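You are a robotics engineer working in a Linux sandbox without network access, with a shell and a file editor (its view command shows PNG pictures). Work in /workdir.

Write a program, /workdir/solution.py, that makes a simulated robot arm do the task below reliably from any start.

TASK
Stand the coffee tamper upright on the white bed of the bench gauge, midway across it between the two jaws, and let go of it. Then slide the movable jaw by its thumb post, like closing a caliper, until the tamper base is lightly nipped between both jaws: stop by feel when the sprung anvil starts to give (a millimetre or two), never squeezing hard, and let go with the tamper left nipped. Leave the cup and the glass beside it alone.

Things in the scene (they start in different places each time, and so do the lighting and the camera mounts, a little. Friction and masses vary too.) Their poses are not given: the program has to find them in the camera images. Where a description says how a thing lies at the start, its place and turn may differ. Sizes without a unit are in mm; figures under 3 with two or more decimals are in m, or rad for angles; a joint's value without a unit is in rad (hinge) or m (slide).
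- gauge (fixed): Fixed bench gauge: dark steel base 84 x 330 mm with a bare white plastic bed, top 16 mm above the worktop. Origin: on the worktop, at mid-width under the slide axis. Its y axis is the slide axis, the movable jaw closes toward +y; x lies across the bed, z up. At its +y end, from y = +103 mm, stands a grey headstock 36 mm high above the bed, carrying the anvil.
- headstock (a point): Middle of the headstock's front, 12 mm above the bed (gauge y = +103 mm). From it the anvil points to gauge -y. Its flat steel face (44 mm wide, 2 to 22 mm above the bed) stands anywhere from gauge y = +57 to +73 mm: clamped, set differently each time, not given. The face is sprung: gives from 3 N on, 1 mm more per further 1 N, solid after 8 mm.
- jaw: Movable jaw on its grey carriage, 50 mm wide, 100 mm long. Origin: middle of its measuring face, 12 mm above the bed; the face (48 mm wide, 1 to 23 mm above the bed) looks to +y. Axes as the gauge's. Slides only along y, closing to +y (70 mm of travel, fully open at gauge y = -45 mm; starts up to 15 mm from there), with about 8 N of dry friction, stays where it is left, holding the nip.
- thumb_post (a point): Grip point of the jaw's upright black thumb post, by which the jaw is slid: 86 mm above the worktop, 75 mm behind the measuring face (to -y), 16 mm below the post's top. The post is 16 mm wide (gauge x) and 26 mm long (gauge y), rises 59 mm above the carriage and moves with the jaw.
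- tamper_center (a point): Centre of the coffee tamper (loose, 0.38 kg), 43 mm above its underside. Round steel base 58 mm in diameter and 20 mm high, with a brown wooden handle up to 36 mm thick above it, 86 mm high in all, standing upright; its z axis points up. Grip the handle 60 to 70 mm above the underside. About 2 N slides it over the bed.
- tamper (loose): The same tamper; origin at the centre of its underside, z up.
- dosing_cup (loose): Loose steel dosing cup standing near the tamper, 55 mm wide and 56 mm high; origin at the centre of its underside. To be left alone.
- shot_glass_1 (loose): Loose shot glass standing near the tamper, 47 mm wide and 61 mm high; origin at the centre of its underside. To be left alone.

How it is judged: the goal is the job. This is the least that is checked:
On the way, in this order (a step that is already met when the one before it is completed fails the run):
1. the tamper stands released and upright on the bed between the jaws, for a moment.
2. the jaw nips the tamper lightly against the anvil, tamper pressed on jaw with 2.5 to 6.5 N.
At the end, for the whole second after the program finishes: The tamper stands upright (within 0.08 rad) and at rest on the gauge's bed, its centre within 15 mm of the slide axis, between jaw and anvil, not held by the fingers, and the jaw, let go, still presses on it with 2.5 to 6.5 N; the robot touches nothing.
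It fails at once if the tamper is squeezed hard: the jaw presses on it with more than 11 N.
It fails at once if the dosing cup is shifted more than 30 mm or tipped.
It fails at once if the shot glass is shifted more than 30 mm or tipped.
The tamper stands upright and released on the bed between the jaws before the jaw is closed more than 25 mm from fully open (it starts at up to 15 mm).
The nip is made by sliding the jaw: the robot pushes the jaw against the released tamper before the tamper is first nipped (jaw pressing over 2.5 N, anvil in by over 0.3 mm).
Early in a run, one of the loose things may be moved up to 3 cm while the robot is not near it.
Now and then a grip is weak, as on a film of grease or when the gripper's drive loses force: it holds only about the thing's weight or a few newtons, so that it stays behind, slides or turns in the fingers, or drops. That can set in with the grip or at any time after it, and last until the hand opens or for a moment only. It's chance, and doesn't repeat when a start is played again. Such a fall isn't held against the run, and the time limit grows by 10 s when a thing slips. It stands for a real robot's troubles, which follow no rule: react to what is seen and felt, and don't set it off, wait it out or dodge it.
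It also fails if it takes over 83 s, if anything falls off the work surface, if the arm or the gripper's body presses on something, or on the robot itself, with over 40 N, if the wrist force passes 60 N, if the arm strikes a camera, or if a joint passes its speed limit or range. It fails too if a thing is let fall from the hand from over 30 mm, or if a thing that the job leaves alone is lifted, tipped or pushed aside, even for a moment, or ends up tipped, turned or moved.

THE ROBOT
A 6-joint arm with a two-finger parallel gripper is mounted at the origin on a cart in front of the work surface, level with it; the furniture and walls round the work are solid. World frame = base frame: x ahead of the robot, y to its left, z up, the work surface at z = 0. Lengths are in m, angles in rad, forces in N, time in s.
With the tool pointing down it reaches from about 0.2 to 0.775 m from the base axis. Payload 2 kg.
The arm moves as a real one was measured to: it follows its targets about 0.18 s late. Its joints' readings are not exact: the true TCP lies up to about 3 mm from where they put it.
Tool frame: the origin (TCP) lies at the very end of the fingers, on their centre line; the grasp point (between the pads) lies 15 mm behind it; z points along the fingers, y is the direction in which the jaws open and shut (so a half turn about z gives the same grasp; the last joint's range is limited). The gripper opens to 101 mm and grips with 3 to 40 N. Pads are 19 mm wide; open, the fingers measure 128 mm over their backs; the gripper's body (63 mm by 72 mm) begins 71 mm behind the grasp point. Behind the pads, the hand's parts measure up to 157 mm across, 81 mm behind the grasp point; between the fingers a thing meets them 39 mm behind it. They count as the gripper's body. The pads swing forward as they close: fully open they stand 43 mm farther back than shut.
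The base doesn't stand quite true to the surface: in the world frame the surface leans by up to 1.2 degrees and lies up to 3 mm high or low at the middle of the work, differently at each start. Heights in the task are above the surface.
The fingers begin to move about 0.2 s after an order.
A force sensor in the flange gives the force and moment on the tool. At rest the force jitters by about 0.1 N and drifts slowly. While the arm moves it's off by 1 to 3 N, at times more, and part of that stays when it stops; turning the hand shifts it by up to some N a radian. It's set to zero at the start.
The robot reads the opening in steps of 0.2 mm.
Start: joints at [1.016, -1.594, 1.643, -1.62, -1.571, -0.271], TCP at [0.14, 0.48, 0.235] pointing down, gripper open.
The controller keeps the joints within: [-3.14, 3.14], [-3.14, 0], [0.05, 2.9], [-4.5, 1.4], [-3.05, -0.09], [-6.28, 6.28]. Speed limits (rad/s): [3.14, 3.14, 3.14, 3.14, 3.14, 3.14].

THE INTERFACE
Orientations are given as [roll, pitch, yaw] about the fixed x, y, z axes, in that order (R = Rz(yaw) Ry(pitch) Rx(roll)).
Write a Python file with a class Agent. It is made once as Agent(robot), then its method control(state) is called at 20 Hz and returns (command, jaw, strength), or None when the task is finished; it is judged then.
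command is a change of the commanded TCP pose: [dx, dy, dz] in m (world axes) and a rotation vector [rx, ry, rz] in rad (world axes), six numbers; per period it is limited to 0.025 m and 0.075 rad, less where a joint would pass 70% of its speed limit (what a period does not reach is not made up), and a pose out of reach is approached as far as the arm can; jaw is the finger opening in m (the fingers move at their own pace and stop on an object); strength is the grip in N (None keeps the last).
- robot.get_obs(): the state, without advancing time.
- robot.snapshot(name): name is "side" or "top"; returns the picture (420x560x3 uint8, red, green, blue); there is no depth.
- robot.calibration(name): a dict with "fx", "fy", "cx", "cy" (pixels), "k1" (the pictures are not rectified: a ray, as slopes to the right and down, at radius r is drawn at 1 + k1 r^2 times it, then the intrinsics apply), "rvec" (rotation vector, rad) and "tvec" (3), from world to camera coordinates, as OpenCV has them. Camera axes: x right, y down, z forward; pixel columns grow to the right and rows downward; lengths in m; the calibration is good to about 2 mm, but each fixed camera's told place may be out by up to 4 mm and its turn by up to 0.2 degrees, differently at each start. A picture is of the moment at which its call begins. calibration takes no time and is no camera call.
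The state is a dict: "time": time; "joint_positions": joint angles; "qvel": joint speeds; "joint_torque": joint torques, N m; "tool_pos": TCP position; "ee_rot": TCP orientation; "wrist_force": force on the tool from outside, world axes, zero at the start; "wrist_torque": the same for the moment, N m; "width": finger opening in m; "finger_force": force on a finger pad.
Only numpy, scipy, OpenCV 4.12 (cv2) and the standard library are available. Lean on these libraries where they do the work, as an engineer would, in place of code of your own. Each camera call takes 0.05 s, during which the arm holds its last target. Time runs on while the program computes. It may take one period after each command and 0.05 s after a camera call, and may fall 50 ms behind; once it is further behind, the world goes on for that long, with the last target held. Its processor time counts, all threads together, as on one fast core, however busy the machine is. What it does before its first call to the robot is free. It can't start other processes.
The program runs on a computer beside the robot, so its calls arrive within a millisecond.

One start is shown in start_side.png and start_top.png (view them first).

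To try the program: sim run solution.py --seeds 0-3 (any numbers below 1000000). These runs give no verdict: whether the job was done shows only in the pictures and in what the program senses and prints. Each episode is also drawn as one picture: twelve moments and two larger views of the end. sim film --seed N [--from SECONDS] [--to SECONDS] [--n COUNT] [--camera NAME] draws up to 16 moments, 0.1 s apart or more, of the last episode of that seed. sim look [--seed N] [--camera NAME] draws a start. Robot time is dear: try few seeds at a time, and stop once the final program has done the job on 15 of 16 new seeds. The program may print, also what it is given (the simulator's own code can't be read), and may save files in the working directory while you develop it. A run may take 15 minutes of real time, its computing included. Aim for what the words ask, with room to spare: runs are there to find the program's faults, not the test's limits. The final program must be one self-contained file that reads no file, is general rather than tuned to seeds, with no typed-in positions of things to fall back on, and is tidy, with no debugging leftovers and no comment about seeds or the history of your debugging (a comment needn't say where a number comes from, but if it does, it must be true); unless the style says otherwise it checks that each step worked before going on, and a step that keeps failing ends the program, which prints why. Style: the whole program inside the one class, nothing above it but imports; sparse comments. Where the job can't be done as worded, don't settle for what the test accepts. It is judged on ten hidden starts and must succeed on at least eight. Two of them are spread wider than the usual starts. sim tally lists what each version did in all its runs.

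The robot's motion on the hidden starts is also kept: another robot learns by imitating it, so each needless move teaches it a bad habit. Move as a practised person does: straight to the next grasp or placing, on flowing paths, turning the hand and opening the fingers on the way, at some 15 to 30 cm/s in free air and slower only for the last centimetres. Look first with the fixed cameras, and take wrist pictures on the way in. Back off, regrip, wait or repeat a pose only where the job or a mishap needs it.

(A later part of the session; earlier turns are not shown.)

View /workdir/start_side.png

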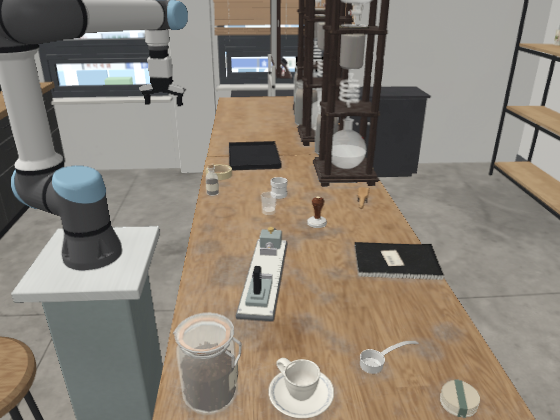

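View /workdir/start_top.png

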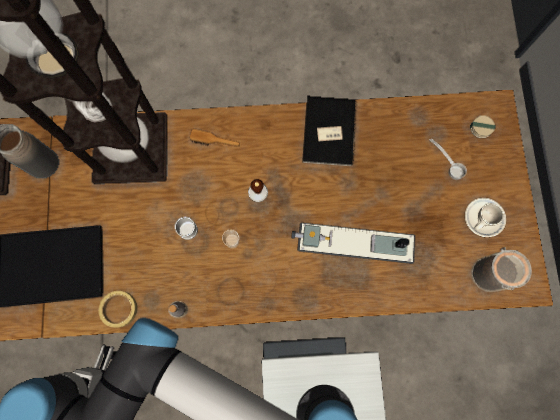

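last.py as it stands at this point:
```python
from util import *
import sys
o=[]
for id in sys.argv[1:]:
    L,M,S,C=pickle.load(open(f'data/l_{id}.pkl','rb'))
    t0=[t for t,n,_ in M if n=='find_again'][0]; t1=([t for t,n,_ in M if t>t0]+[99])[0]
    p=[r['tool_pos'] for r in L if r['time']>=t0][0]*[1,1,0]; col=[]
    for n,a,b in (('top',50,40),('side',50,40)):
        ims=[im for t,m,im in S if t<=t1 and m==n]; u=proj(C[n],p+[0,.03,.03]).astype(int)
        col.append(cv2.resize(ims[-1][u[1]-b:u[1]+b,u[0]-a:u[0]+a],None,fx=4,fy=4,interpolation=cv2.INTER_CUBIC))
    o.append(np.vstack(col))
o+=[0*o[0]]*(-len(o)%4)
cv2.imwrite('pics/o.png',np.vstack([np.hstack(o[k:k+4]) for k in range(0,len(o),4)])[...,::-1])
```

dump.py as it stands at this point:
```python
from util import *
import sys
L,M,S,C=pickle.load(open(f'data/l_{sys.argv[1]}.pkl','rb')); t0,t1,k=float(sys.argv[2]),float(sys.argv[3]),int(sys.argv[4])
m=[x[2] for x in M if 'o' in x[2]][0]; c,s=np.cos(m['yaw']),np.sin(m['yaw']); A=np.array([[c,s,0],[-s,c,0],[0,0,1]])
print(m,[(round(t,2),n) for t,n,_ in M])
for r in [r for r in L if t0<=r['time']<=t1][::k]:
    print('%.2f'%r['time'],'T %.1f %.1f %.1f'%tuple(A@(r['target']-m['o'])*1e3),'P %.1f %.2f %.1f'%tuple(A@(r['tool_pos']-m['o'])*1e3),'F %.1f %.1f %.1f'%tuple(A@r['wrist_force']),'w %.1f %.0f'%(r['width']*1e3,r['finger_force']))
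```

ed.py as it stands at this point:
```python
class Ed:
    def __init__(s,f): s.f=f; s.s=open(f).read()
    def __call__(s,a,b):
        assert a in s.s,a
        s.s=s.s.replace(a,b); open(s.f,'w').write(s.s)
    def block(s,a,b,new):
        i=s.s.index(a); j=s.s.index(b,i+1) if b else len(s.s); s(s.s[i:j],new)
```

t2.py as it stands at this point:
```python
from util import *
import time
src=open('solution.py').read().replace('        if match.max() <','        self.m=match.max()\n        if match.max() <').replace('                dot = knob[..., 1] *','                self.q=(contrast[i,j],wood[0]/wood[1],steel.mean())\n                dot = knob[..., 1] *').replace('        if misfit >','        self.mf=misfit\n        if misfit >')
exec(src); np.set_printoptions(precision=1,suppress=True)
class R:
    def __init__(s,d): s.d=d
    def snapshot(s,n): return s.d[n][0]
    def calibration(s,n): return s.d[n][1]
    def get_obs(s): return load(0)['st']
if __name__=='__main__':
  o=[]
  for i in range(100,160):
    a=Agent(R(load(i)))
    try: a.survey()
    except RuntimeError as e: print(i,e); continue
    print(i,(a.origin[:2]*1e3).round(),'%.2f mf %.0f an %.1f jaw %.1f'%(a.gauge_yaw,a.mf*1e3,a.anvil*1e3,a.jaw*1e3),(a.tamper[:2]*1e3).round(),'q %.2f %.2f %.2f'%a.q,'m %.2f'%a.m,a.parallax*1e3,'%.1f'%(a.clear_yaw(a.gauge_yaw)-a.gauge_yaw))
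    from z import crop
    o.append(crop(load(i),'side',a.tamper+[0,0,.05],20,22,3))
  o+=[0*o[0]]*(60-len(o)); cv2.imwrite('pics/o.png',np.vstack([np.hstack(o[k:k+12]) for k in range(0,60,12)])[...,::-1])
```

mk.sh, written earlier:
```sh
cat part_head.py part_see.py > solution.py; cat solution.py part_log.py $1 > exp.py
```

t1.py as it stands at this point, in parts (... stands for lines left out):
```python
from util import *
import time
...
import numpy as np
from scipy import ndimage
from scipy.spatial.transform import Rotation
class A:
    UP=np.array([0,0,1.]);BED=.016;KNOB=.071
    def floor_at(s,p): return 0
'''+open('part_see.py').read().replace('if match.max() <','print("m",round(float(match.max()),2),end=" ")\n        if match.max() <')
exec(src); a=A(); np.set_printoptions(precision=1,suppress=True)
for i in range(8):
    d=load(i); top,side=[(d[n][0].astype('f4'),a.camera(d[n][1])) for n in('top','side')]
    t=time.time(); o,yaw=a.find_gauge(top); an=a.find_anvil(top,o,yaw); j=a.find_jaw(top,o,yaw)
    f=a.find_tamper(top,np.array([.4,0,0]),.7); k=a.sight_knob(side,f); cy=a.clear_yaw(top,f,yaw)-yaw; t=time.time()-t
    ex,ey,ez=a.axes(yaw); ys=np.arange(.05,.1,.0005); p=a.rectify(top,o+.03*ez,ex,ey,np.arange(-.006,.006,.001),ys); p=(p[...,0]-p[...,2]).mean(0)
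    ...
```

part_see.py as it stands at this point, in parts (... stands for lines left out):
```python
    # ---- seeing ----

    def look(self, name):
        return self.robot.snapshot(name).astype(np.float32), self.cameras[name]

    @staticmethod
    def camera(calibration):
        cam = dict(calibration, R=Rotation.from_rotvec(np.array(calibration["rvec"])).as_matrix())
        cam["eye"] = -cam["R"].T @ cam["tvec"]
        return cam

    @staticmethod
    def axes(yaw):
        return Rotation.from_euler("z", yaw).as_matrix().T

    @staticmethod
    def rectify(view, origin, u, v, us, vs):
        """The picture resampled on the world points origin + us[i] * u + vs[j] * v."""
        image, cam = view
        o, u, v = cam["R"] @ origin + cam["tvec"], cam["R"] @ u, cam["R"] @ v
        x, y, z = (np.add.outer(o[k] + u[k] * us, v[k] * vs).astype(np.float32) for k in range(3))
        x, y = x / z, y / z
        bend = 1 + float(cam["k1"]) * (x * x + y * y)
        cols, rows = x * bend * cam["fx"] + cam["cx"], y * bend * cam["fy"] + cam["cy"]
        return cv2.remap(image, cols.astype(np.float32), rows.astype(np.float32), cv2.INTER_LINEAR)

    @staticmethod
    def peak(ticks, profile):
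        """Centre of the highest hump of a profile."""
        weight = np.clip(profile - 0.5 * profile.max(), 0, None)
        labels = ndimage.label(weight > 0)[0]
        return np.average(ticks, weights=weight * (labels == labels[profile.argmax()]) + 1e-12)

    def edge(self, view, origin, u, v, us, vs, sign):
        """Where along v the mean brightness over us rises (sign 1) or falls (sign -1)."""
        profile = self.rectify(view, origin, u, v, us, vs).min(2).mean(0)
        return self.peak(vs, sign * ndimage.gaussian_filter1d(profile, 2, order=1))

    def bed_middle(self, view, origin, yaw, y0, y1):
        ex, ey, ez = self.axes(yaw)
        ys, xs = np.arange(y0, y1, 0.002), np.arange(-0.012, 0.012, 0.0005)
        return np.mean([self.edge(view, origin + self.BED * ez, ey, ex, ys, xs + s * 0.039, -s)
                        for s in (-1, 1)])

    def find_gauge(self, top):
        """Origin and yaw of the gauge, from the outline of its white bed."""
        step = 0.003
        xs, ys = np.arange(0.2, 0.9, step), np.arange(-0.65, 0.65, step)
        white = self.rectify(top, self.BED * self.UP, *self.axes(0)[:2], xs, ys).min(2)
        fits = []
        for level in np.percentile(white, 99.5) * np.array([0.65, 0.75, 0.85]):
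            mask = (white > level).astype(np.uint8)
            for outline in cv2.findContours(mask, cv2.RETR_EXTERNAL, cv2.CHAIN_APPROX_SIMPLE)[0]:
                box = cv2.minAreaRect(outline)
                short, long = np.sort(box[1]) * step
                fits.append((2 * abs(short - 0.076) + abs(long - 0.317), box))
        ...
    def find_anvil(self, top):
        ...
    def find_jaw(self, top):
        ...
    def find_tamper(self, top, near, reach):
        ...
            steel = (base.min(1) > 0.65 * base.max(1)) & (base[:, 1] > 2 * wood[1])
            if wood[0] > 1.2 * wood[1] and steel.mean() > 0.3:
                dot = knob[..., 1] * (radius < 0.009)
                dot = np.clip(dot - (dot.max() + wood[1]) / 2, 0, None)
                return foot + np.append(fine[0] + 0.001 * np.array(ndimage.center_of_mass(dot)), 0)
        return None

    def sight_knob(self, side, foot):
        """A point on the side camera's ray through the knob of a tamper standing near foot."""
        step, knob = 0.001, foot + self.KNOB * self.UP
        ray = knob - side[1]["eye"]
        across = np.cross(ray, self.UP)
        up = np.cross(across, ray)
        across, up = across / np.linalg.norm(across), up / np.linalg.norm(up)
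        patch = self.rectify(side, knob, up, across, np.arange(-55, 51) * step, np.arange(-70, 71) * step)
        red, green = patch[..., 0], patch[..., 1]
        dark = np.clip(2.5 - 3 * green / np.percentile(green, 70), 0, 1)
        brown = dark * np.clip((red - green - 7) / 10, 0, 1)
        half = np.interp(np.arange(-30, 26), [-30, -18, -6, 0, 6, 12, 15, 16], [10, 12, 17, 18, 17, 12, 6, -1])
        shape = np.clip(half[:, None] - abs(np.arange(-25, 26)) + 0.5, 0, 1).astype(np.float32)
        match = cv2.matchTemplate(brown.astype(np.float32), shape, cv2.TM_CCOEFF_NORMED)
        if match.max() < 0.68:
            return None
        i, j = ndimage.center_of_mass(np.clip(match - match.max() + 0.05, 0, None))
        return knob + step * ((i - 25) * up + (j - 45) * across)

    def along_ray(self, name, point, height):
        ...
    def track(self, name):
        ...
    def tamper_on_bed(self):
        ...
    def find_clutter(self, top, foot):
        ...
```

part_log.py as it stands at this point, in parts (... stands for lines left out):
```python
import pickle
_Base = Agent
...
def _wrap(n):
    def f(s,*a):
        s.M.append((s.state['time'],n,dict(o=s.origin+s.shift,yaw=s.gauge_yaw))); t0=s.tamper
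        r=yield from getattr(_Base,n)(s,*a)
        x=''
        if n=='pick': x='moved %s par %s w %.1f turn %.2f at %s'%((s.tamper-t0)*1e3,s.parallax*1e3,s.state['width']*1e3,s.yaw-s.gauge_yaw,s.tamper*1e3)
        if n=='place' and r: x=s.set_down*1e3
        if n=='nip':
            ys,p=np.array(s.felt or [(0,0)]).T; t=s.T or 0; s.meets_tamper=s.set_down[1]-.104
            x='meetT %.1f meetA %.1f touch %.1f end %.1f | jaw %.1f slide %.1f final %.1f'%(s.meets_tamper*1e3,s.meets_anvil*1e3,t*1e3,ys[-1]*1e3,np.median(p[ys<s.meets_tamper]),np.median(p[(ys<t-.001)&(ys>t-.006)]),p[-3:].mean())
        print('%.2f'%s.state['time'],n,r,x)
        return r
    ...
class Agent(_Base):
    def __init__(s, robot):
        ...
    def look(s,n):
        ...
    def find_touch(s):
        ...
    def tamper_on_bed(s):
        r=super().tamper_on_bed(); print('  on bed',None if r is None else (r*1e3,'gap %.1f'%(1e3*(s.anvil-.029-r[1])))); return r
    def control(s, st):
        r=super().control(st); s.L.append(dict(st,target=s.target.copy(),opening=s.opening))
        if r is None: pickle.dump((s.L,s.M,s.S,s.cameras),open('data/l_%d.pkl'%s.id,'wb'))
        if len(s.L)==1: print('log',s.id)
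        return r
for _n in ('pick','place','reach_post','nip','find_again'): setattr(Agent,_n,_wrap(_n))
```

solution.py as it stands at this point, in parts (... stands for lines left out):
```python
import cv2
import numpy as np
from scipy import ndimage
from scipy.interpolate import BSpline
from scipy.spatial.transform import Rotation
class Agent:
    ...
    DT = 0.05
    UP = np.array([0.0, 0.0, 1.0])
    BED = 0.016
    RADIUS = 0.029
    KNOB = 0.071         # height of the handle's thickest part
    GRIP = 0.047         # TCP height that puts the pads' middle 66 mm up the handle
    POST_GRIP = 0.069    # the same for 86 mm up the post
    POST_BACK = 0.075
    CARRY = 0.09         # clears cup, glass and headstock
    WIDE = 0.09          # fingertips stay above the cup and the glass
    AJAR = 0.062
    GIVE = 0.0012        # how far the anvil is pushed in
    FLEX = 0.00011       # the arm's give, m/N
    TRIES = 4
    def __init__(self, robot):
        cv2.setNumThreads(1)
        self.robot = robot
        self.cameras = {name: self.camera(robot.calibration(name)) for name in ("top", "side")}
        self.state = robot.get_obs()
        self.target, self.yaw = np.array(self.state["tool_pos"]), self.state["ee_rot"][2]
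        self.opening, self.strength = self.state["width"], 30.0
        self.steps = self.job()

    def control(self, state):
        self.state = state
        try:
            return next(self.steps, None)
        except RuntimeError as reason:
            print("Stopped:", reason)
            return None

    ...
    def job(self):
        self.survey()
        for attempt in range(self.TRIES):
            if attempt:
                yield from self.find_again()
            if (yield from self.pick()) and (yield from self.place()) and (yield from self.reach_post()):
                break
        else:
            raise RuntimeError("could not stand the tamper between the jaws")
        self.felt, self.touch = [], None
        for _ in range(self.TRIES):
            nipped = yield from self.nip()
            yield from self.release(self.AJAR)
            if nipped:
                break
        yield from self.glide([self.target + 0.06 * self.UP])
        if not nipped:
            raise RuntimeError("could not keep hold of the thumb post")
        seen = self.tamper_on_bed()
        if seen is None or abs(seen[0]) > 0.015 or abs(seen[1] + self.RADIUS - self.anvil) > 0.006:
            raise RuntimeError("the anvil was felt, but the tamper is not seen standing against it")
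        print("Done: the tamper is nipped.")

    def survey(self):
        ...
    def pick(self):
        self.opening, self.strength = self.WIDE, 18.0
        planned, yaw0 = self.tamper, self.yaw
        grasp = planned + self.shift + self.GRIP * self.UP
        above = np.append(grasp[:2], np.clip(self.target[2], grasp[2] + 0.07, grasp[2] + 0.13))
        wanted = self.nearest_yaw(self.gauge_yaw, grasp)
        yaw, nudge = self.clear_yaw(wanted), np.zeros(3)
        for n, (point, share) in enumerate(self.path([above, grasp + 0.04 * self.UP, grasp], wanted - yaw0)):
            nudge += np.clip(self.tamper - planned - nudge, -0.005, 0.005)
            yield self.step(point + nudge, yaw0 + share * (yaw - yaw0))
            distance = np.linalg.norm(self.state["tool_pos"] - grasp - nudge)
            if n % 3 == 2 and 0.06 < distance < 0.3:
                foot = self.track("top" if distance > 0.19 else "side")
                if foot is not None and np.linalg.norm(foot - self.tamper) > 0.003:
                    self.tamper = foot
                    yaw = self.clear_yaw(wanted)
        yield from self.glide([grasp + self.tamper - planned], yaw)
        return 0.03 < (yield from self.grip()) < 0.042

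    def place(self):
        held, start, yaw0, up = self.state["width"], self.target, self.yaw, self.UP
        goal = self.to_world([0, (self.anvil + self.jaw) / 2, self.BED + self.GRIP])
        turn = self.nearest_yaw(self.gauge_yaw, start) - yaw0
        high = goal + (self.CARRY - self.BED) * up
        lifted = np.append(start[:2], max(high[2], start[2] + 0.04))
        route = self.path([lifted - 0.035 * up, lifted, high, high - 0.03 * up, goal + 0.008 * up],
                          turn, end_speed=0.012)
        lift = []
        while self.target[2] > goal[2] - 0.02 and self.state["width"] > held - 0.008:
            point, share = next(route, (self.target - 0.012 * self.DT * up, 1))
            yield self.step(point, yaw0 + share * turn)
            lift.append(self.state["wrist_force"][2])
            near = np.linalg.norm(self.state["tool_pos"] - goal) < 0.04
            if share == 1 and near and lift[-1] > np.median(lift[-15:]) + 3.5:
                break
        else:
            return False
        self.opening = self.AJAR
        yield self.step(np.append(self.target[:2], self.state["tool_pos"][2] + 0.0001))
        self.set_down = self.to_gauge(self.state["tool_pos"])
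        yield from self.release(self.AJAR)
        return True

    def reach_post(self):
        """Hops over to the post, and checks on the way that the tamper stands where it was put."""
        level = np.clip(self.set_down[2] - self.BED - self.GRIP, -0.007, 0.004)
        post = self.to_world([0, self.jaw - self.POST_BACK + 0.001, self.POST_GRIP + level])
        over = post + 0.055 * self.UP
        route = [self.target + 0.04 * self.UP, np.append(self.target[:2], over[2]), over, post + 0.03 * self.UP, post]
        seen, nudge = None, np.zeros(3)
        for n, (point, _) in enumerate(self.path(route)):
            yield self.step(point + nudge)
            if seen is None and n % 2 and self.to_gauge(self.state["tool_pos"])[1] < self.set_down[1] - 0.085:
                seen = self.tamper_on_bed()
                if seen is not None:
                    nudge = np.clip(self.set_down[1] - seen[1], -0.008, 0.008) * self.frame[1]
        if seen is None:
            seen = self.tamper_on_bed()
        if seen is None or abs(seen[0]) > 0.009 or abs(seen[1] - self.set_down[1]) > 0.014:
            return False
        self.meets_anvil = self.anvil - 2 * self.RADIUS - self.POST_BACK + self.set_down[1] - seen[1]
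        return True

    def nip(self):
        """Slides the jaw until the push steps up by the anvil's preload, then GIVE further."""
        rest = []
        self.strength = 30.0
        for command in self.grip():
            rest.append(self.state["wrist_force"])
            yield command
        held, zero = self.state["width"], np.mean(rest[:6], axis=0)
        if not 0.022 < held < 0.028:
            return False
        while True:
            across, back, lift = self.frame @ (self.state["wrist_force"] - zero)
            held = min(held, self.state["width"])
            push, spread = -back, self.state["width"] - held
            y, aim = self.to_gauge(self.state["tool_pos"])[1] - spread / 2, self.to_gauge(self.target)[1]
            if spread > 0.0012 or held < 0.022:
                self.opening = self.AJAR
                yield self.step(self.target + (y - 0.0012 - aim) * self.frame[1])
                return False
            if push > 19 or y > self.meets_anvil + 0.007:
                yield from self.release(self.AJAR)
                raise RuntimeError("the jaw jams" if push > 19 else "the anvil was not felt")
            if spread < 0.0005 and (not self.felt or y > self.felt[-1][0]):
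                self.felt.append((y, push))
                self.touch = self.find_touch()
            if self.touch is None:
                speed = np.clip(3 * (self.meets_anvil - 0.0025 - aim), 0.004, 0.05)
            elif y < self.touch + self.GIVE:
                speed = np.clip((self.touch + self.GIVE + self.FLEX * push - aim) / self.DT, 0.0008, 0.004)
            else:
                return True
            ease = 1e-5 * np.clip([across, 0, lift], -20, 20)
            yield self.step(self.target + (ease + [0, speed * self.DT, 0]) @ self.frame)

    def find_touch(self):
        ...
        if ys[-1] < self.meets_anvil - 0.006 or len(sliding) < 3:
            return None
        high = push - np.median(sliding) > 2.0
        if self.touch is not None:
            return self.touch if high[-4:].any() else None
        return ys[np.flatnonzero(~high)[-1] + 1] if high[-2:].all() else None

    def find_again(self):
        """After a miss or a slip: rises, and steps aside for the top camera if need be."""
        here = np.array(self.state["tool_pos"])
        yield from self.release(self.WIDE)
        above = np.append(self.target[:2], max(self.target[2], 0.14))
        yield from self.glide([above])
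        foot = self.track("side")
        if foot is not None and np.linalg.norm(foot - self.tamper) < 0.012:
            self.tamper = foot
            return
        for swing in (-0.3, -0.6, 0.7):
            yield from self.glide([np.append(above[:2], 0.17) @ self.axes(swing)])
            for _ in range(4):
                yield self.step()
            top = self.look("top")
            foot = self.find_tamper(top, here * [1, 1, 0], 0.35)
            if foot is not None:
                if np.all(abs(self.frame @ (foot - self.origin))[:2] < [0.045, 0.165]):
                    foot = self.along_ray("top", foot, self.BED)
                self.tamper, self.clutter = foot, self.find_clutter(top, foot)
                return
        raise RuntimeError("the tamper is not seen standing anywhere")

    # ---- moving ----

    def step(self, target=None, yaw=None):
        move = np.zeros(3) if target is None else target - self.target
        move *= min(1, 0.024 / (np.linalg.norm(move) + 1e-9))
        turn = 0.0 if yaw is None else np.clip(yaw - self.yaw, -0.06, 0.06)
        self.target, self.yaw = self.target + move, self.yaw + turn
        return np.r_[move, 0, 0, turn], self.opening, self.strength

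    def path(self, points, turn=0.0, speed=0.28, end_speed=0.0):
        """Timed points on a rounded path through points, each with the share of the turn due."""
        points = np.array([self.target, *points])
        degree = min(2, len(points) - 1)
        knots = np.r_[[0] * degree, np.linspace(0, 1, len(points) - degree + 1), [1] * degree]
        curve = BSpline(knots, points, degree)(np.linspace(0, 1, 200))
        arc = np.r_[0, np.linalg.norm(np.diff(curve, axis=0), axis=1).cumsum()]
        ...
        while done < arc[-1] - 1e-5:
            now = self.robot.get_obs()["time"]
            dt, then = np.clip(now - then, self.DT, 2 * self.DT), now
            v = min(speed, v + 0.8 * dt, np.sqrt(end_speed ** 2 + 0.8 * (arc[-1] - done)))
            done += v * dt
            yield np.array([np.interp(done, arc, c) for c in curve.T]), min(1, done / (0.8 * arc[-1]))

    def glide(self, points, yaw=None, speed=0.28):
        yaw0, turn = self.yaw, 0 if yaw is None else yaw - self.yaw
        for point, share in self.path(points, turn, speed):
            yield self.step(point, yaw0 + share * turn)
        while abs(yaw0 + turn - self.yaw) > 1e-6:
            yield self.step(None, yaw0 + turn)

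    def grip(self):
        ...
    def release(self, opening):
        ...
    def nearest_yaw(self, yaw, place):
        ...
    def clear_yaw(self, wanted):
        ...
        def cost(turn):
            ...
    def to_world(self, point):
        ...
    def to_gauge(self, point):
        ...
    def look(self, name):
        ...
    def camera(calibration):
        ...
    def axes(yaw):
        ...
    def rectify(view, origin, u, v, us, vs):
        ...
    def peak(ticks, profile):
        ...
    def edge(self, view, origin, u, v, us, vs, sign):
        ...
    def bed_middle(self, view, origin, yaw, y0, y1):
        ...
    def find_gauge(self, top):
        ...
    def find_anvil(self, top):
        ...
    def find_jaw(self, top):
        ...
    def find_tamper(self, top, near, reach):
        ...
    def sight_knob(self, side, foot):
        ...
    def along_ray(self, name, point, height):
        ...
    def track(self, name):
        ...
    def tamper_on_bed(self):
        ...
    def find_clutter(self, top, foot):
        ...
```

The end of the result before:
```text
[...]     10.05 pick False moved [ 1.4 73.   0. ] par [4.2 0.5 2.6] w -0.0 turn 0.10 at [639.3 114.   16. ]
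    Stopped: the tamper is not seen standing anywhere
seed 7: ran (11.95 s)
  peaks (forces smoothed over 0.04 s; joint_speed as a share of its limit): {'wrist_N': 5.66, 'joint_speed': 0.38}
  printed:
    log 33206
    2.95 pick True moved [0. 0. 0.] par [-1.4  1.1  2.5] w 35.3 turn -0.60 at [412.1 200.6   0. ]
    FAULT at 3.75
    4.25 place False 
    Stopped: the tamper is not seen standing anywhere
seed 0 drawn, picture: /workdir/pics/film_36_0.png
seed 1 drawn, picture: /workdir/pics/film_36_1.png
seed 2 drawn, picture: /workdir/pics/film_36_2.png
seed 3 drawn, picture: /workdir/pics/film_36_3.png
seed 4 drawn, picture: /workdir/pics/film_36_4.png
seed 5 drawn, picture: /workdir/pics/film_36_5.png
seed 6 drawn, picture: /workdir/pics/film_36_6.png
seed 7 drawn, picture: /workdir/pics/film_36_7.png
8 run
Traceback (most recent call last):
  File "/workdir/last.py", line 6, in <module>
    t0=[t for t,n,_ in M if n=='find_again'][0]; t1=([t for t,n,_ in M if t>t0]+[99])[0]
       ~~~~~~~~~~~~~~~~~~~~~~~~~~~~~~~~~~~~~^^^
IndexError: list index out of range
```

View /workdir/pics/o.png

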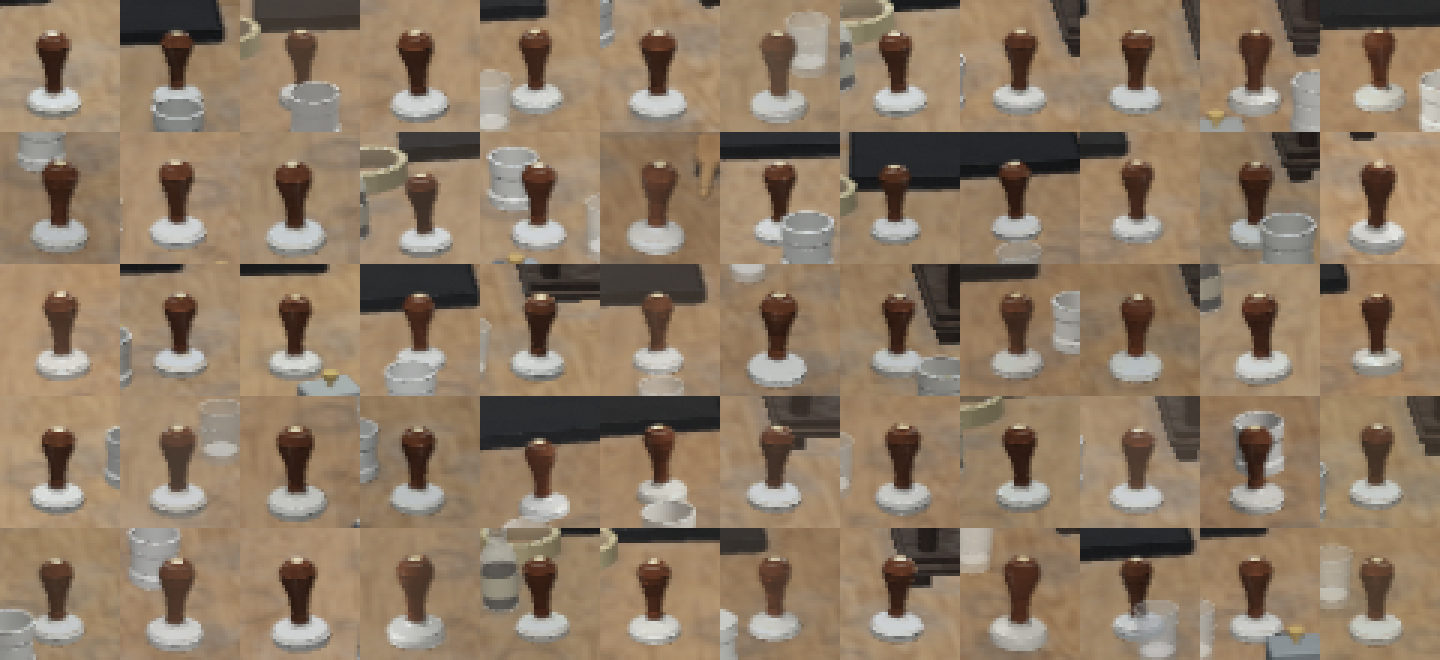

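```bash
cd /workdir; mkdir -p drops; cp data/l_{66682,33110,74084,77907,85753,33206}.pkl drops/; sed -i 's/ims\[-1\]\[u/ims[-2 if n=="top" and t1==99 else -1][u/' last.py; python3 last.py 66682 33110 74084 77907 85753 33206; python3 dump.py 57507 3.2 5.5 2
```

View /workdir/pics/o.png

```text
{'o': array([0.63099989, 0.03425755, 0.00121257]), 'yaw': np.float64(-0.3436413581856158)} [(0.0, 'pick'), (3.2, 'place'), (5.4, 'reach_post'), (6.6, 'nip')]
3.20 T -151.3 263.2 49.0 P -151.3 263.17 47.1 F 11.2 -8.4 5.8 w 35.3 16
3.30 T -151.3 263.2 59.0 P -151.3 263.19 47.4 F 11.2 -7.8 -2.8 w 35.1 17
3.40 T -151.3 263.2 77.0 P -151.7 262.90 50.0 F 10.1 -8.8 -4.7 w 35.1 17
3.50 T -151.3 263.2 103.0 P -151.5 263.05 59.5 F 10.7 -7.7 -1.7 w 39.9 0
3.60 T -147.1 256.3 126.8 P -151.4 263.11 76.0 F 11.0 -9.7 -12.0 w 35.1 11
3.70 T -132.7 233.1 132.6 P -150.7 262.47 98.4 F 10.2 -7.3 -3.6 w 34.6 19
3.80 T -118.0 209.4 135.0 P -144.8 253.60 117.6 F 10.0 -7.3 -2.0 w 34.6 19
3.90 T -103.2 185.6 136.3 P -133.6 235.57 127.7 F 10.6 -8.0 -4.2 w 34.6 19
4.00 T -88.4 161.9 136.9 P -120.1 213.75 132.6 F 9.3 -7.3 -3.8 w 34.6 19
4.10 T -73.7 138.1 137.0 P -105.8 190.64 134.9 F 11.0 -8.9 -3.8 w 34.6 19
4.20 T -58.9 114.3 136.8 P -91.1 167.09 136.0 F 11.4 -8.4 -2.8 w 34.6 19
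4.30 T -44.1 90.5 136.2 P -76.5 143.40 136.4 F 11.2 -8.3 -4.4 w 34.6 19
4.40 T -29.4 66.7 134.9 P -61.7 119.69 136.4 F 9.9 -8.2 -4.0 w 34.6 19
4.50 T -14.8 43.2 132.3 P -47.0 95.93 135.7 F 10.7 -8.6 -4.4 w 34.6 19
4.60 T -2.2 22.9 126.7 P -32.2 72.24 134.4 F 10.9 -7.7 -3.7 w 34.6 19
4.70 T -0.0 19.4 108.1 P -18.0 49.29 131.7 F 10.9 -9.5 -2.5 w 34.6 19
4.80 T -0.0 19.4 91.9 P -7.0 31.65 124.1 F 11.4 -10.1 -3.1 w 34.6 19
4.90 T -0.0 19.4 80.0 P -2.3 23.56 110.0 F 11.6 -9.4 -3.6 w 34.6 19
5.00 T -0.0 19.4 72.6 P -0.9 20.73 95.5 F 10.9 -9.0 -4.3 w 34.6 19
5.10 T -0.0 19.4 85.0 P 0.3 19.74 84.9 F 1.0 -11.7 40.3 w 34.6 22
5.20 T -0.0 19.4 85.0 P 1.5 19.70 81.2 F 6.0 -11.4 32.2 w 34.8 22
5.30 T -0.0 19.4 85.0 P 0.3 19.47 82.2 F 11.0 -8.3 -4.7 w 34.8 19
5.40 T 0.0 19.4 87.0 P 0.1 19.40 83.8 F 10.6 -8.2 -0.3 w 46.2 0
5.50 T -0.0 19.4 97.0 P -0.0 19.39 84.9 F 10.7 -8.8 -0.7 w 58.7 0
```

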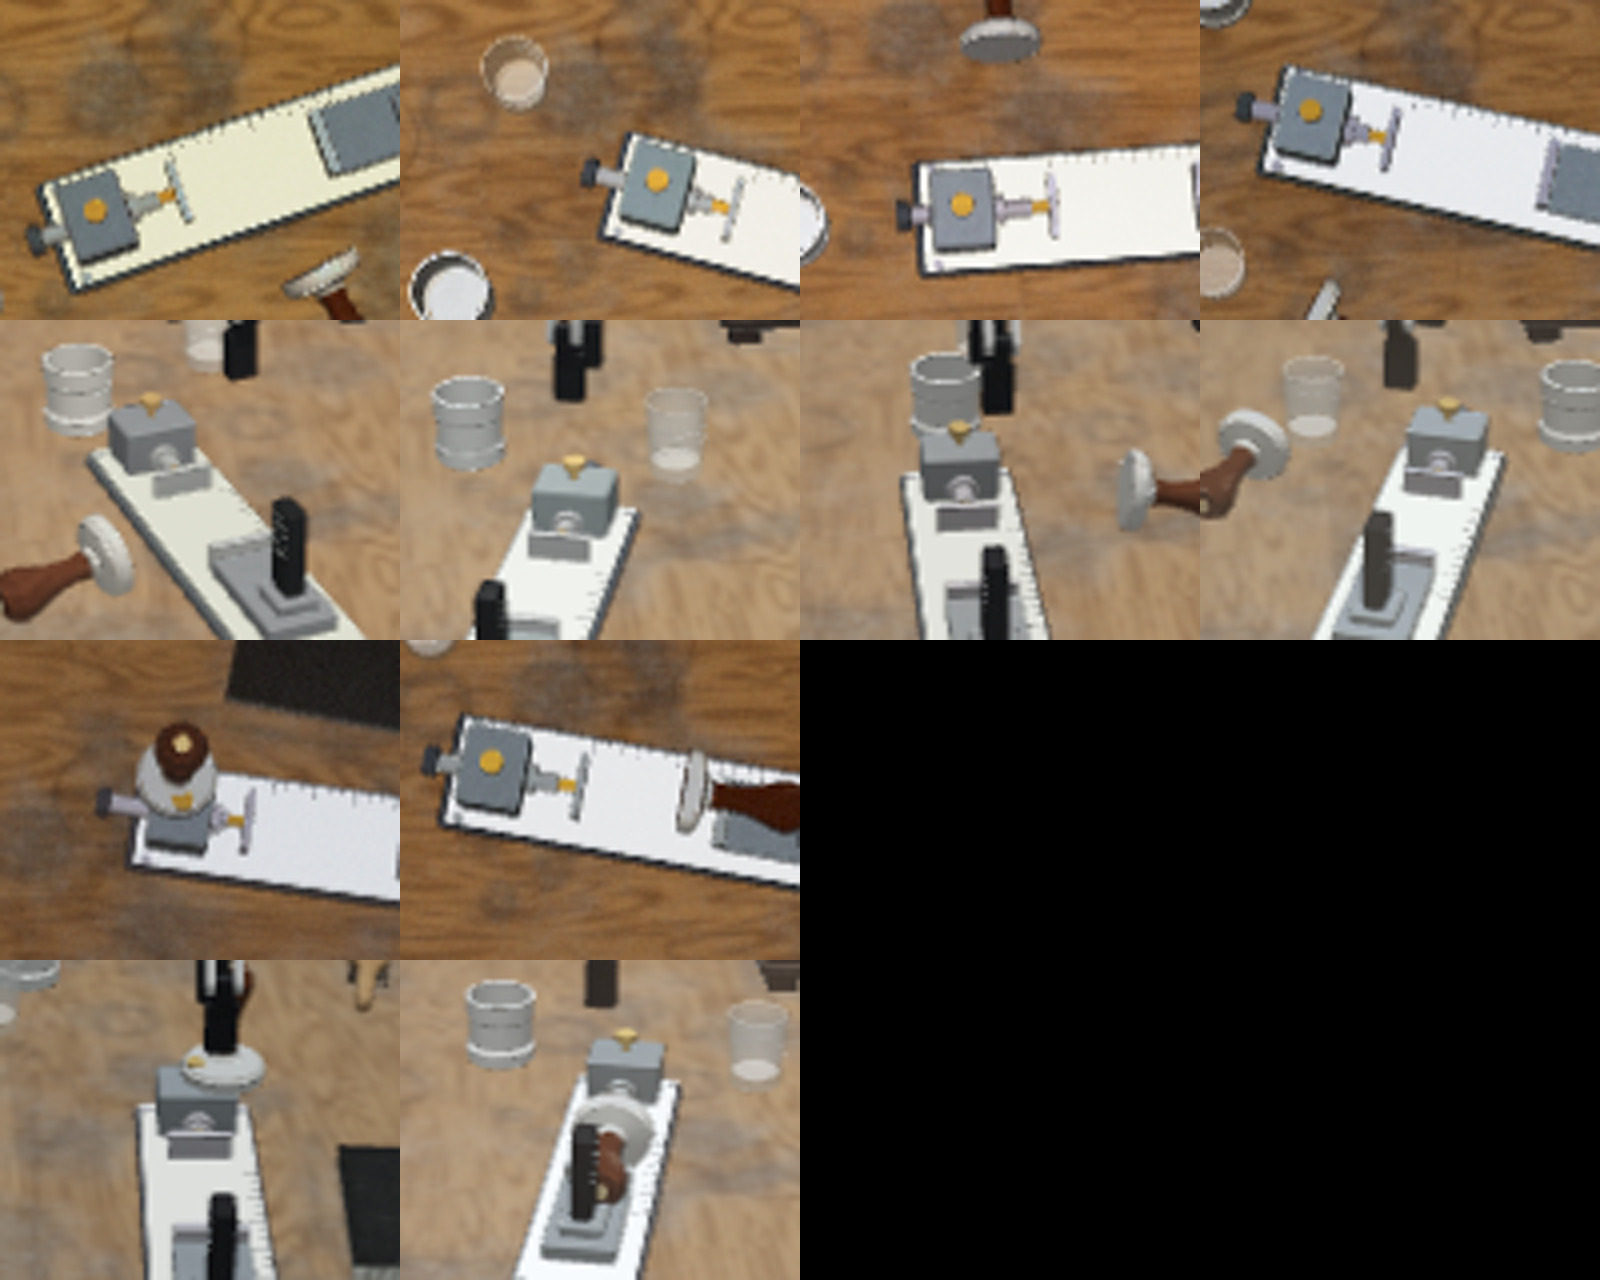

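```bash
cd /workdir; python3 - <<'E'
from ed import Ed
r=Ed('part_head.py')
r("""        self.survey()
        for attempt in range(self.TRIES):
            if attempt:
                yield from self.find_again()
            if (yield from self.pick()) and (yield from self.place()) and (yield from self.reach_post()):
""","""        self.survey()
        for attempt in range(self.TRIES):
            fallen = (yield from self.find_again()) if attempt else None
            holding = yield from (self.pick_fallen(*fallen) if fallen else self.pick())
            if holding and (yield from self.place()) and (yield from self.reach_post()):
""")
r("        self.steps = self.job()","        self.home = self.target\n        self.lifts = []\n        self.steps = self.job()")
r("        self.state = state\n","        self.state = state\n        self.lifts = self.lifts[-14:] + [state[\"wrist_force\"][2]]\n")
r("self.opening, self.strength = self.WIDE, 18.0","self.opening, self.strength, self.hold = self.WIDE, self.FIRM, self.GRIP")
r("    TRIES = 4","    FIRM = 18.0\n    TRIES = 5")
r("""            distance = np.linalg.norm(self.state["tool_pos"] - grasp - nudge)
""","""            if self.bumped(10):
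                return False
            distance = np.linalg.norm(self.state["tool_pos"] - grasp - nudge)
""")
r.block("    def place(","    def reach_post",'''    def pick_fallen(self, knob, toward_base):
        """Pinches the knob lightly and lifts, so that the heavy base swings under it."""
        self.opening, self.strength, self.hold = 0.07, 5.0, self.KNOB - 0.013
        grasp, up = knob + self.shift - 0.013 * self.UP, self.UP
        yaw = self.nearest_yaw(np.arctan2(toward_base[1], toward_base[0]), grasp)
        route = [np.append(grasp[:2], 0.16), grasp + 0.08 * up, grasp]
        if not ((yield from self.glide(route, yaw, guarded=True)) and 0.028 < (yield from self.grip()) < 0.042):
            return False
        yield from self.glide([grasp + 0.05 * up, grasp + 0.075 * up + 0.05 * toward_base], speed=0.1)
        self.strength = self.FIRM
        for _ in range(6):
            yield self.step()
        return self.state["width"] > 0.028

    def place(self):
        held, start, yaw0, up = self.state["width"], self.target, self.yaw, self.UP
        goal = self.to_world([0, (self.anvil + self.jaw) / 2, self.BED + self.hold])
        turn = self.nearest_yaw(self.gauge_yaw, start) - yaw0
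        high = goal + (self.CARRY - self.BED) * up
        if self.to_gauge(start)[1] < self.jaw:
            high += 0.035 * up  # the post may be in the way
        lifted = np.append(start[:2], max(high[2], start[2] + 0.04))
        route = self.path([lifted - 0.035 * up, lifted, high, high - 0.03 * up, goal + 0.008 * up],
                          turn, end_speed=0.012)
        while self.target[2] > goal[2] - 0.025 or self.target[2] >= start[2] or start[2] > goal[2] + 1:
            pass

''')
r.block("        while self.target[2] > goal[2] - 0.025 or","    def reach_post",'''        while True:
            slip = held - self.state["width"]
            landing = np.linalg.norm(self.target - goal) < 0.036
            if slip > 0.008 or (landing and self.target[2] < goal[2] - 0.025):
                return False
            if landing and self.bumped(4.5):
                break
            creep = (self.target - 0.012 * self.DT * up, 1)
            # A tamper that has slid in the fingers hangs lower, so it is let down slowly sooner.
            point, share = creep if landing and slip > 0.00055 else next(route, creep)
            yield self.step(point, yaw0 + share * turn)
        self.opening = self.AJAR
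        yield self.step(np.append(self.target[:2], self.state["tool_pos"][2] + 0.0001))
        self.set_down = self.to_gauge(self.state["tool_pos"])
        yield from self.release(self.AJAR)
        return True

''')
r("""        while True:
            slip = held - self.state["width"]
            landing = np.linalg.norm(self.target - goal) < 0.036
""","""        share = 0
        while True:
            slip = held - self.state["width"]
            landing = share > 0.7 and np.linalg.norm(self.target - goal) < 0.036
""")
r("self.set_down[2] - self.BED - self.GRIP","self.set_down[2] - self.BED - self.hold")
r.block("    def find_again(","    # ---- moving",'''    def find_again(self):
        """Finds the tamper after a miss or a slip; returns its knob and bearing if it lies."""
        yield self.step(np.array(self.state["tool_pos"]))
        yield from self.release(self.AJAR)
        yield from self.glide([np.append(self.target[:2], max(self.target[2], 0.14))])
        foot = self.track("side")
        if foot is not None and np.linalg.norm(foot - self.tamper) < 0.015:
            self.tamper = foot
            return None
        drawn_in = np.append(0.3 * self.target[:2] / np.linalg.norm(self.target[:2]), 0.2)
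        for viewpoint in (drawn_in, self.home):
            yield from self.glide([viewpoint])
            before = None
            for n in range(20):
                for _ in range(4):
                    yield self.step()
                top = self.look("top")
                foot = self.find_tamper(top, self.origin, 0.55)
                found = self.find_fallen(top) if foot is None else (foot + self.KNOB * self.UP, None)
                if found is None:
                    if n:
                        break
                elif before is None or np.linalg.norm(found[0] - before) > 0.0015:
                    before = found[0]  # it may still be rolling
                else:
                    knob = self.raise_knob(self.look("side"), found[0])
                    if foot is None:
                        return knob, found[1]
                    self.tamper = knob - self.KNOB * self.UP
                    self.clutter = self.find_clutter(top, self.tamper)
                    return None
        raise RuntimeError("the tamper was lost and is not to be seen at rest anywhere")

''')
r.block("    def glide(","    def grip(",'''    def glide(self, points, yaw=None, speed=0.28, guarded=False):
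        yaw0, turn = self.yaw, 0 if yaw is None else yaw - self.yaw
        for point, share in self.path(points, turn, speed):
            yield self.step(point, yaw0 + share * turn)
            if guarded and self.bumped(8):
                return False
        while abs(yaw0 + turn - self.yaw) > 1e-6:
            yield self.step(None, yaw0 + turn)
        return True

    def bumped(self, force):
        """Whether something has just begun to push the hand up."""
        return self.lifts[-1] > np.median(self.lifts) + force

''')
r=Ed('part_see.py')
r.block("        red, green = patch","        half =","")
r("brown.astype(np.float32), shape","self.brown(patch), shape")
r("    def sight_knob(",'''    @staticmethod
    def brown(patch):
        """How much each pixel looks like the handle: reddish, and darker than the worktop."""
        red, green = patch[..., 0], patch[..., 1]
        dark = np.clip(2.5 - 3 * green / np.percentile(green, 70), 0, 1)
        return (dark * np.clip((red - green - 7) / 10, 0, 1)).astype(np.float32)

    def find_fallen(self, top):
        """Knob of the tamper lying on its side, and the direction from it to the base."""
        step, (ex, ey, ez) = 0.002, self.axes(0)
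        ticks, level = np.arange(-0.55, 0.55, step), self.origin + 0.018 * ez
        plan = self.rectify(top, level, ex, ey, ticks, ticks)
        labels = ndimage.label(cv2.morphologyEx(self.brown(plan), cv2.MORPH_OPEN, np.ones((3, 3))) > 0.5)[0]
        areas = np.bincount(labels.ravel()) * step ** 2
        for label in np.flatnonzero((areas > 0.001) & (areas < 0.0026)):
            blob = ndimage.binary_fill_holes(labels == label)
            depth = cv2.distanceTransform(blob.astype(np.uint8), cv2.DIST_L2, 5) * step
            centre = ticks[np.argwhere(depth > depth.max() - step)].mean(0)
            points = ticks[np.argwhere(blob)] - centre
            axis = np.linalg.eigh(np.cov(points.T))[1][:, 1]
            axis *= np.sign(points.mean(0) @ axis)
            knob, toward = level + np.append(centre, 0), np.append(axis, 0)
            base = self.rectify(top, knob + 0.015 * ez, toward, np.cross(ez, toward),
                                np.arange(0.055, 0.07, step), np.arange(-0.02, 0.02, step))
            steel = (base.min(2) > 0.65 * base.max(2)) & (base[..., 1] > 2 * plan[blob][:, 1].mean())
            if 0.013 < depth.max() < 0.023 and 0.035 < (points @ axis).max() < 0.075 and steel.mean() > 0.35:
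                return knob, toward
        return None

    def raise_knob(self, side, knob):
        """Moves a knob up the top camera's ray if the side camera shows it resting on something."""
        rises, ticks = np.arange(-0.006, 0.062, 0.002), np.arange(-0.06, 0.061, 0.002)
        points = [self.along_ray("top", knob, knob[2] + rise) for rise in rises]
        radius, (right, down, _) = np.hypot.outer(ticks, ticks), side[1]["R"]
        browns = self.brown(np.array([self.rectify(side, p + self.parallax, right, down, ticks, ticks) for p in points]))
        cover = browns[:, radius < 0.018].mean(1)
        best = cover.argmax()
        return points[best] if cover[best] > 0.3 and rises[best] > 0.007 else knob

    def sight_knob(''')
r=Ed('part_log.py'); r("('pick','place'","('pick','pick_fallen','place'")
r("        if n=='place' and r","        if n=='pick_fallen': x=s.state['width']\n        if n=='find_again': x=r[0]*1e3 if r else s.tamper*1e3\n        if n=='place' and r")
E
sh mk.sh; cat > t3.py <<'E'
from t2 import *
for k,id in zip((1,2,3,4,6,7),(66682,33110,74084,77907,85753,33206)):
    L,M,S,C=pickle.load(open(f'drops/l_{id}.pkl','rb')); d=load(k); a=Agent(R(d)); a.survey()
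    t0=[t for t,n,_ in M if n=='find_again'][0]
    side=[im for t,n,im in S if n=='side' and t>t0][0]
    for t,n,im in S:
        if t>t0 and n=='top':
            top=(im.astype('f4'),C['top']); tt=time.time(); f=a.find_tamper(top,a.origin,.55); g=a.find_fallen(top) if f is None else (f+[0,0,.071],'standing')
            print(k,'%.1f'%t,g and (g[0]*1e3,g[1],a.raise_knob((side.astype('f4'),C['side']),g[0])*1e3),round(time.time()-tt,2))
n=0
for i in range(100,160):
    a=Agent(R(load(i))); a.survey(); k=a.tamper+[0,0,.071]
    if a.find_fallen(a.look('top')) or a.raise_knob(a.look('side'),k)[2]!=k[2]: print('false',i)
E
python3 t3.py
```

```text
1 7.3 (array([396.2, -25.1,  18. ]), array([0.9, 0.4, 0. ]), array([396.2, -25.1,  18. ])) 0.03
1 8.6 (array([396.2, -25.1,  18. ]), array([0.9, 0.4, 0. ]), array([396.2, -25.1,  18. ])) 0.03
1 11.5 (array([396.2, -25.1,  18. ]), array([0.9, 0.4, 0. ]), array([396.2, -25.1,  18. ])) 0.03
2 6.5 None 0.02
2 7.7 None 0.02
2 10.6 None 0.01
3 6.8 (array([639. ,  77.1,  18. ]), array([-1., -0.,  0.]), array([639. ,  77.1,  18. ])) 0.02
3 8.0 (array([639.6,  77. ,  18. ]), array([-1., -0.,  0.]), array([639.6,  77. ,  18. ])) 0.02
3 10.7 (array([639. ,  77.1,  18. ]), array([-1., -0.,  0.]), array([639. ,  77.1,  18. ])) 0.02
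4 6.7 (array([400.3, 124.2,  18. ]), array([0.5, 0.8, 0. ]), array([399.5, 124.1,  26. ])) 0.02
4 8.0 (array([400.3, 124.7,  18. ]), array([0.5, 0.8, 0. ]), array([399.5, 124.6,  26. ])) 0.02
4 10.9 (array([400.3, 124.7,  18. ]), array([0.5, 0.8, 0. ]), array([399.5, 124.6,  26. ])) 0.02
6 7.0 (array([642.4,  40.5,  71. ]), 'standing', array([642.4,  40.5,  71. ])) 0.01
6 7.3 (array([642.4,  40.5,  71. ]), 'standing', array([642.4,  40.5,  71. ])) 0.01
6 7.5 (array([642.4,  40.5,  71. ]), 'standing', array([642.4,  40.5,  71. ])) 0.01
6 7.8 (array([642.4,  40.5,  71. ]), 'standing', array([642.4,  40.5,  71. ])) 0.01
6 12.4 (array([688.8, 163.7,  18. ]), array([ 0.5, -0.9,  0. ]), array([688.8, 163.7,  18. ])) 0.02
6 13.8 (array([688.8, 163.7,  18. ]), array([ 0.5, -0.9,  0. ]), array([688.8, 163.7,  18. ])) 0.02
6 17.2 (array([688.8, 163.2,  18. ]), array([ 0.5, -0.9,  0. ]), array([688.8, 163.2,  18. ])) 0.02
7 6.5 (array([499.6, -14.9,  18. ]), array([0.2, 1. , 0. ]), array([493.1, -12.2,  52. ])) 0.02
7 7.8 (array([499.6, -14.9,  18. ]), array([0.2, 1. , 0. ]), array([493.1, -12.2,  52. ])) 0.02
7 10.6 (array([499.3, -15.2,  18. ]), array([0.2, 1. , 0. ]), array([492.8, -12.5,  52. ])) 0.02
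```

View /workdir/pics/film_36_2.png

```bash
cd /workdir; sh mk.sh "part_fault.py plan.py"; sim run exp.py --seeds 1,3,4,6,7
```

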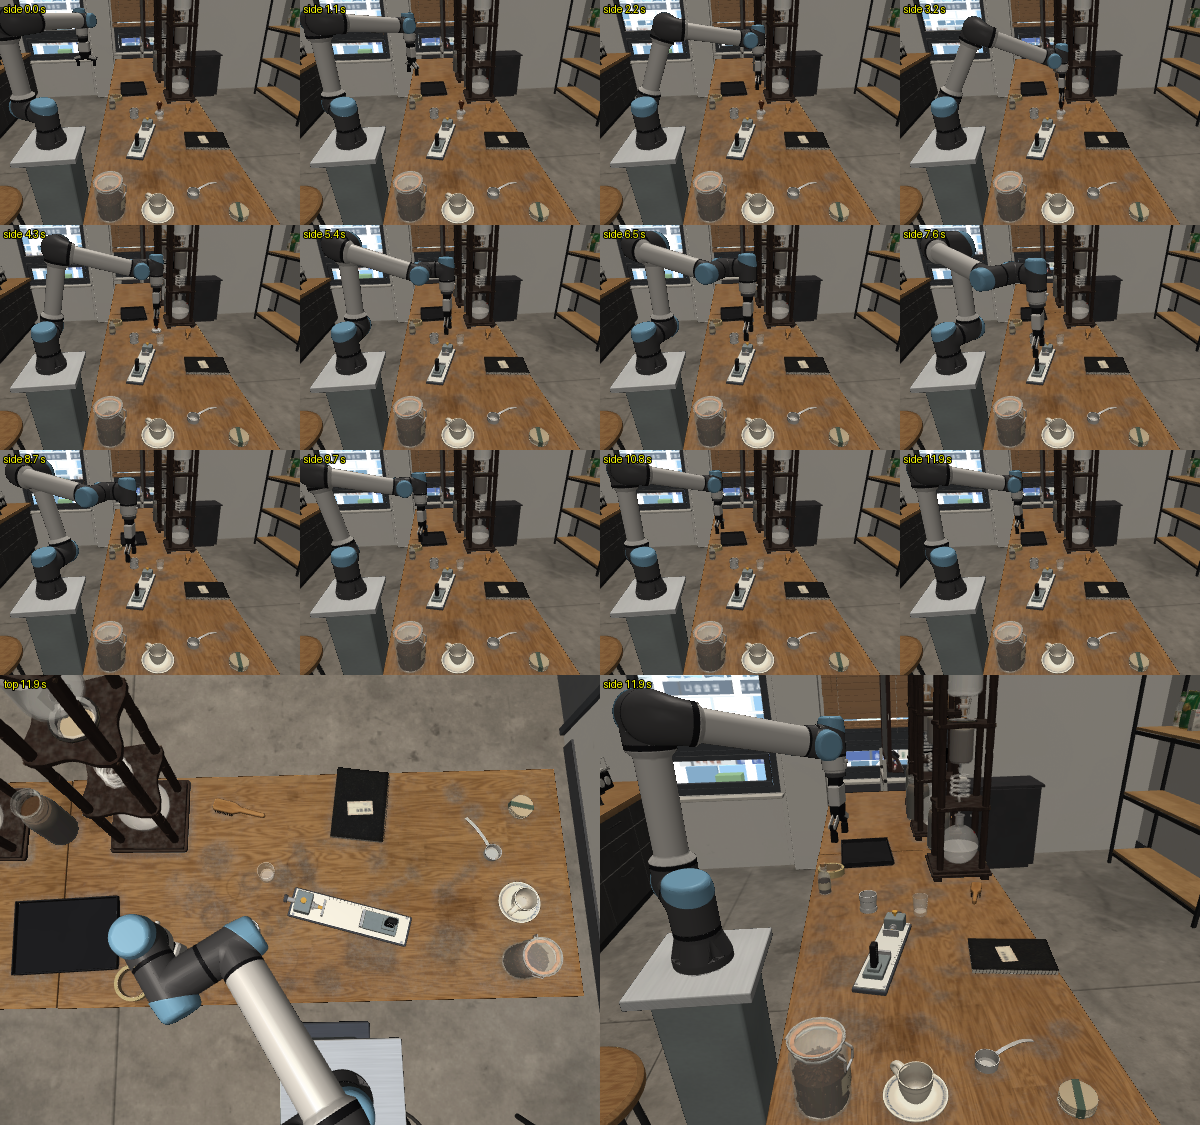

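```text
seed 1: ran (33.9 s)
  peaks (forces smoothed over 0.04 s; joint_speed as a share of its limit): {'wrist_N': 11.51, 'joint_speed': 0.49}
  printed:
    log 66682
    3.60 pick True moved [ 23. -11.   0.] par [ 6.4 -4.1 -6.4] w 35.3 turn 0.00 at [655.4 169.1   0. ]
    FAULT at 4.5
    5.00 place False 
    7.75 find_again (array([ 0.4, -0. ,  0. ]), array([0.9, 0.4, 0. ])) [396.2 -25.1  18. ]
    11.05 pick_fallen True 0.03382
    13.25 place True [ 0.2 10.6 75.3]
      on bed (array([-12.8,  10.8,  16. ]), 'gap 21.5')
    14.45 reach_post False 
    17.00 find_again None [512.1  45.3  14. ]
    19.95 pick True moved [0.1 9.6 0. ] par [ 6.4 -4.1 -6.4] w 33.2 turn 0.90 at [512.3  55.   14. ]
    22.45 place True [-0.2 10.8 61.5]
      on bed (array([-11.3,  14.6,  16. ]), 'gap 17.7')
    23.65 reach_post False 
    24.30 find_again None [512.6  60.1  14. ]
    26.20 pick True moved [0. 0. 0.] par [ 6.4 -4.1 -6.4] w 33.2 turn 0.90 at [512.6  60.1  14. ]
    28.70 place True [-0.  10.7 61.5]
      on bed (array([-11.,  14.,  16.]), 'gap 18.3')
    29.90 reach_post False 
    30.55 find_again None [512.5  59.2  14. ]
    32.45 pick True moved [0. 0. 0.] par [ 6.4 -4.1 -6.4] w 33.2 turn 0.90 at [512.5  59.2  14. ]
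    32.60 place False 
    Stopped: could not stand the tamper between the jaws
seed 3: ran (30.15 s)
  peaks (forces smoothed over 0.04 s; joint_speed as a share of its limit): {'wrist_N': 13.08, 'joint_speed': 0.38}
  printed:
    log 74084
    3.25 pick True moved [20.7 -7.9  0. ] par [ 2.7 -2.  -3.9] w 35.1 turn 0.00 at [612.1 326.4   0. ]
    FAULT at 4.45
    4.95 place False 
    7.20 find_again (array([0.6, 0.1, 0. ]), array([-1., -0.,  0.])) [639.6  77.   18. ]
    11.30 pick_fallen True 0.03458
    13.50 place True [ 0.5  9.8 77.9]
      on bed (array([12.7,  8.8, 16. ]), 'gap 20.7')
    14.70 reach_post False 
    16.95 find_again None [472.4 -11.1  10. ]
    19.85 pick True moved [ 0.4 10.1  0. ] par [ 2.7 -2.  -3.9] w 35.3 turn -0.90 at [472.9  -1.   10. ]
    22.70 place True [ 0.1  9.8 57. ]
      on bed (array([ 3.2,  6.4, 16. ]), 'gap 23.0')
    23.90 reach_post True 
    27.90 nip True meetT -94.2 meetA -71.2 touch -70.3 end -69.0 | jaw 8.6 slide 9.2 final 14.2
      on bed (array([ 4.5, 30.2, 16. ]), 'gap -0.7')
    Done: the tamper is nipped.
seed 4: ran (38.0 s)
  peaks (forces smoothed over 0.04 s; joint_speed as a share of its limit): {'wrist_N': 13.14, 'joint_speed': 0.34}
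  printed:
    log 77907
    2.95 pick True moved [0. 0. 0.] par [ 0.5 -0.9 -1.9] w 35.3 turn 0.00 at [453.1 322.    0. ]
    FAULT at 4.0
    4.50 place False 
    7.05 find_again (array([0.4, 0.1, 0. ]), array([0.5, 0.8, 0. ])) [400.3 124.7  18. ]
    10.80 pick_fallen True 0.034390000000000004
    13.35 place True [ 0.2 12.9 77.6]
      on bed (array([-11.8,  11.7,  16. ]), 'gap 25.9')
    14.55 reach_post False 
    16.85 find_again None [526.1  64.6  10. ]
    19.30 pick True moved [ 1.  13.1  0. ] par [ 0.5 -0.9 -1.9] w 33.4 turn 0.90 at [527.2  77.7  10. ]
    22.15 place True [ 0.2 13.2 57.2]
      on bed (array([-11.4,  14.7,  16. ]), 'gap 22.9')
    23.40 reach_post False 
    24.05 find_again None [528.6  75.3  10. ]
    25.95 pick True moved [-0.2  4.3  0. ] par [ 0.5 -0.9 -1.9] w 33.6 turn 0.90 at [528.4  79.6  10. ]
    28.80 place True [ 0.3 13.3 57.3]
      on bed (array([-10.4,  14.9,  16. ]), 'gap 22.6')
    30.05 reach_post False 
    30.70 find_again None [529.6  75.1  10. ]
    32.60 pick True moved [-0.4  4.   0. ] par [ 0.5 -0.9 -1.9] w 33.4 turn 0.90 at [529.2  79.1  10. ]
    35.45 place True [ 0.3 13.3 57.3]
      on bed (array([-11. ,  15.3,  16. ]), 'gap 22.3')
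    36.70 reach_post False 
    Stopped: could not stand the tamper between the jaws
seed 6: ran (21.25 s)
  peaks (forces smoothed over 0.04 s; joint_speed as a share of its limit): {'wrist_N': 13.37, 'joint_speed': 0.25}
  printed:
    log 85753
    3.65 pick True moved [0. 0. 0.] par [4.2 0.5 2.6] w 35.0 turn 0.00 at [661.4 195.7   0. ]
    FAULT at 4.5
    5.00 place False 
    7.65 find_again None [628.4  41.8  48. ]
    10.30 pick True moved [-0.4  8.7  0. ] par [4.2 0.5 2.6] w 35.0 turn 0.70 at [628.   50.5  48. ]
    12.95 place True [ 0.4 18.8 59.2]
      on bed (array([-4.2, 19.1, 16. ]), 'gap 24.9')
    14.20 reach_post True 
    19.00 nip True meetT -85.2 meetA -60.3 touch -58.6 end -57.4 | jaw 8.4 slide 9.6 final 13.8
      on bed (array([-0.3, 45.1, 16. ]), 'gap -1.2')
    Done: the tamper is nipped.
seed 7: ran (19.25 s)
  peaks (forces smoothed over 0.04 s; joint_speed as a share of its limit): {'wrist_N': 24.32, 'joint_speed': 0.38}
  printed:
    log 33206
    2.95 pick True moved [0. 0. 0.] par [-1.4  1.1  2.5] w 35.3 turn -0.60 at [412.1 200.6   0. ]
    FAULT at 3.75
    4.25 place False 
    6.85 find_again (array([ 0.5, -0. ,  0.1]), array([0.2, 1. , 0. ])) [492.3  -7.7  58. ]
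    10.90 pick_fallen True 0.034390000000000004
    13.25 place True [ 1.8 13.3 84.4]
      on bed (array([-1.8,  7.8, 16. ]), 'gap 24.2')
    14.40 reach_post True 
    17.00 nip True meetT -90.7 meetA -66.5 touch -71.0 end -69.8 | jaw 8.7 slide 8.7 final 13.1
      on bed (array([-0.7, 31.5, 16. ]), 'gap 0.5')
    Done: the tamper is nipped.
seed 1 drawn, picture: /workdir/pics/film_41_1.png
seed 3 drawn, picture: /workdir/pics/film_41_3.png
seed 4 drawn, picture: /workdir/pics/film_41_4.png
seed 6 drawn, picture: /workdir/pics/film_41_6.png
seed 7 drawn, picture: /workdir/pics/film_41_7.png
5 run
```

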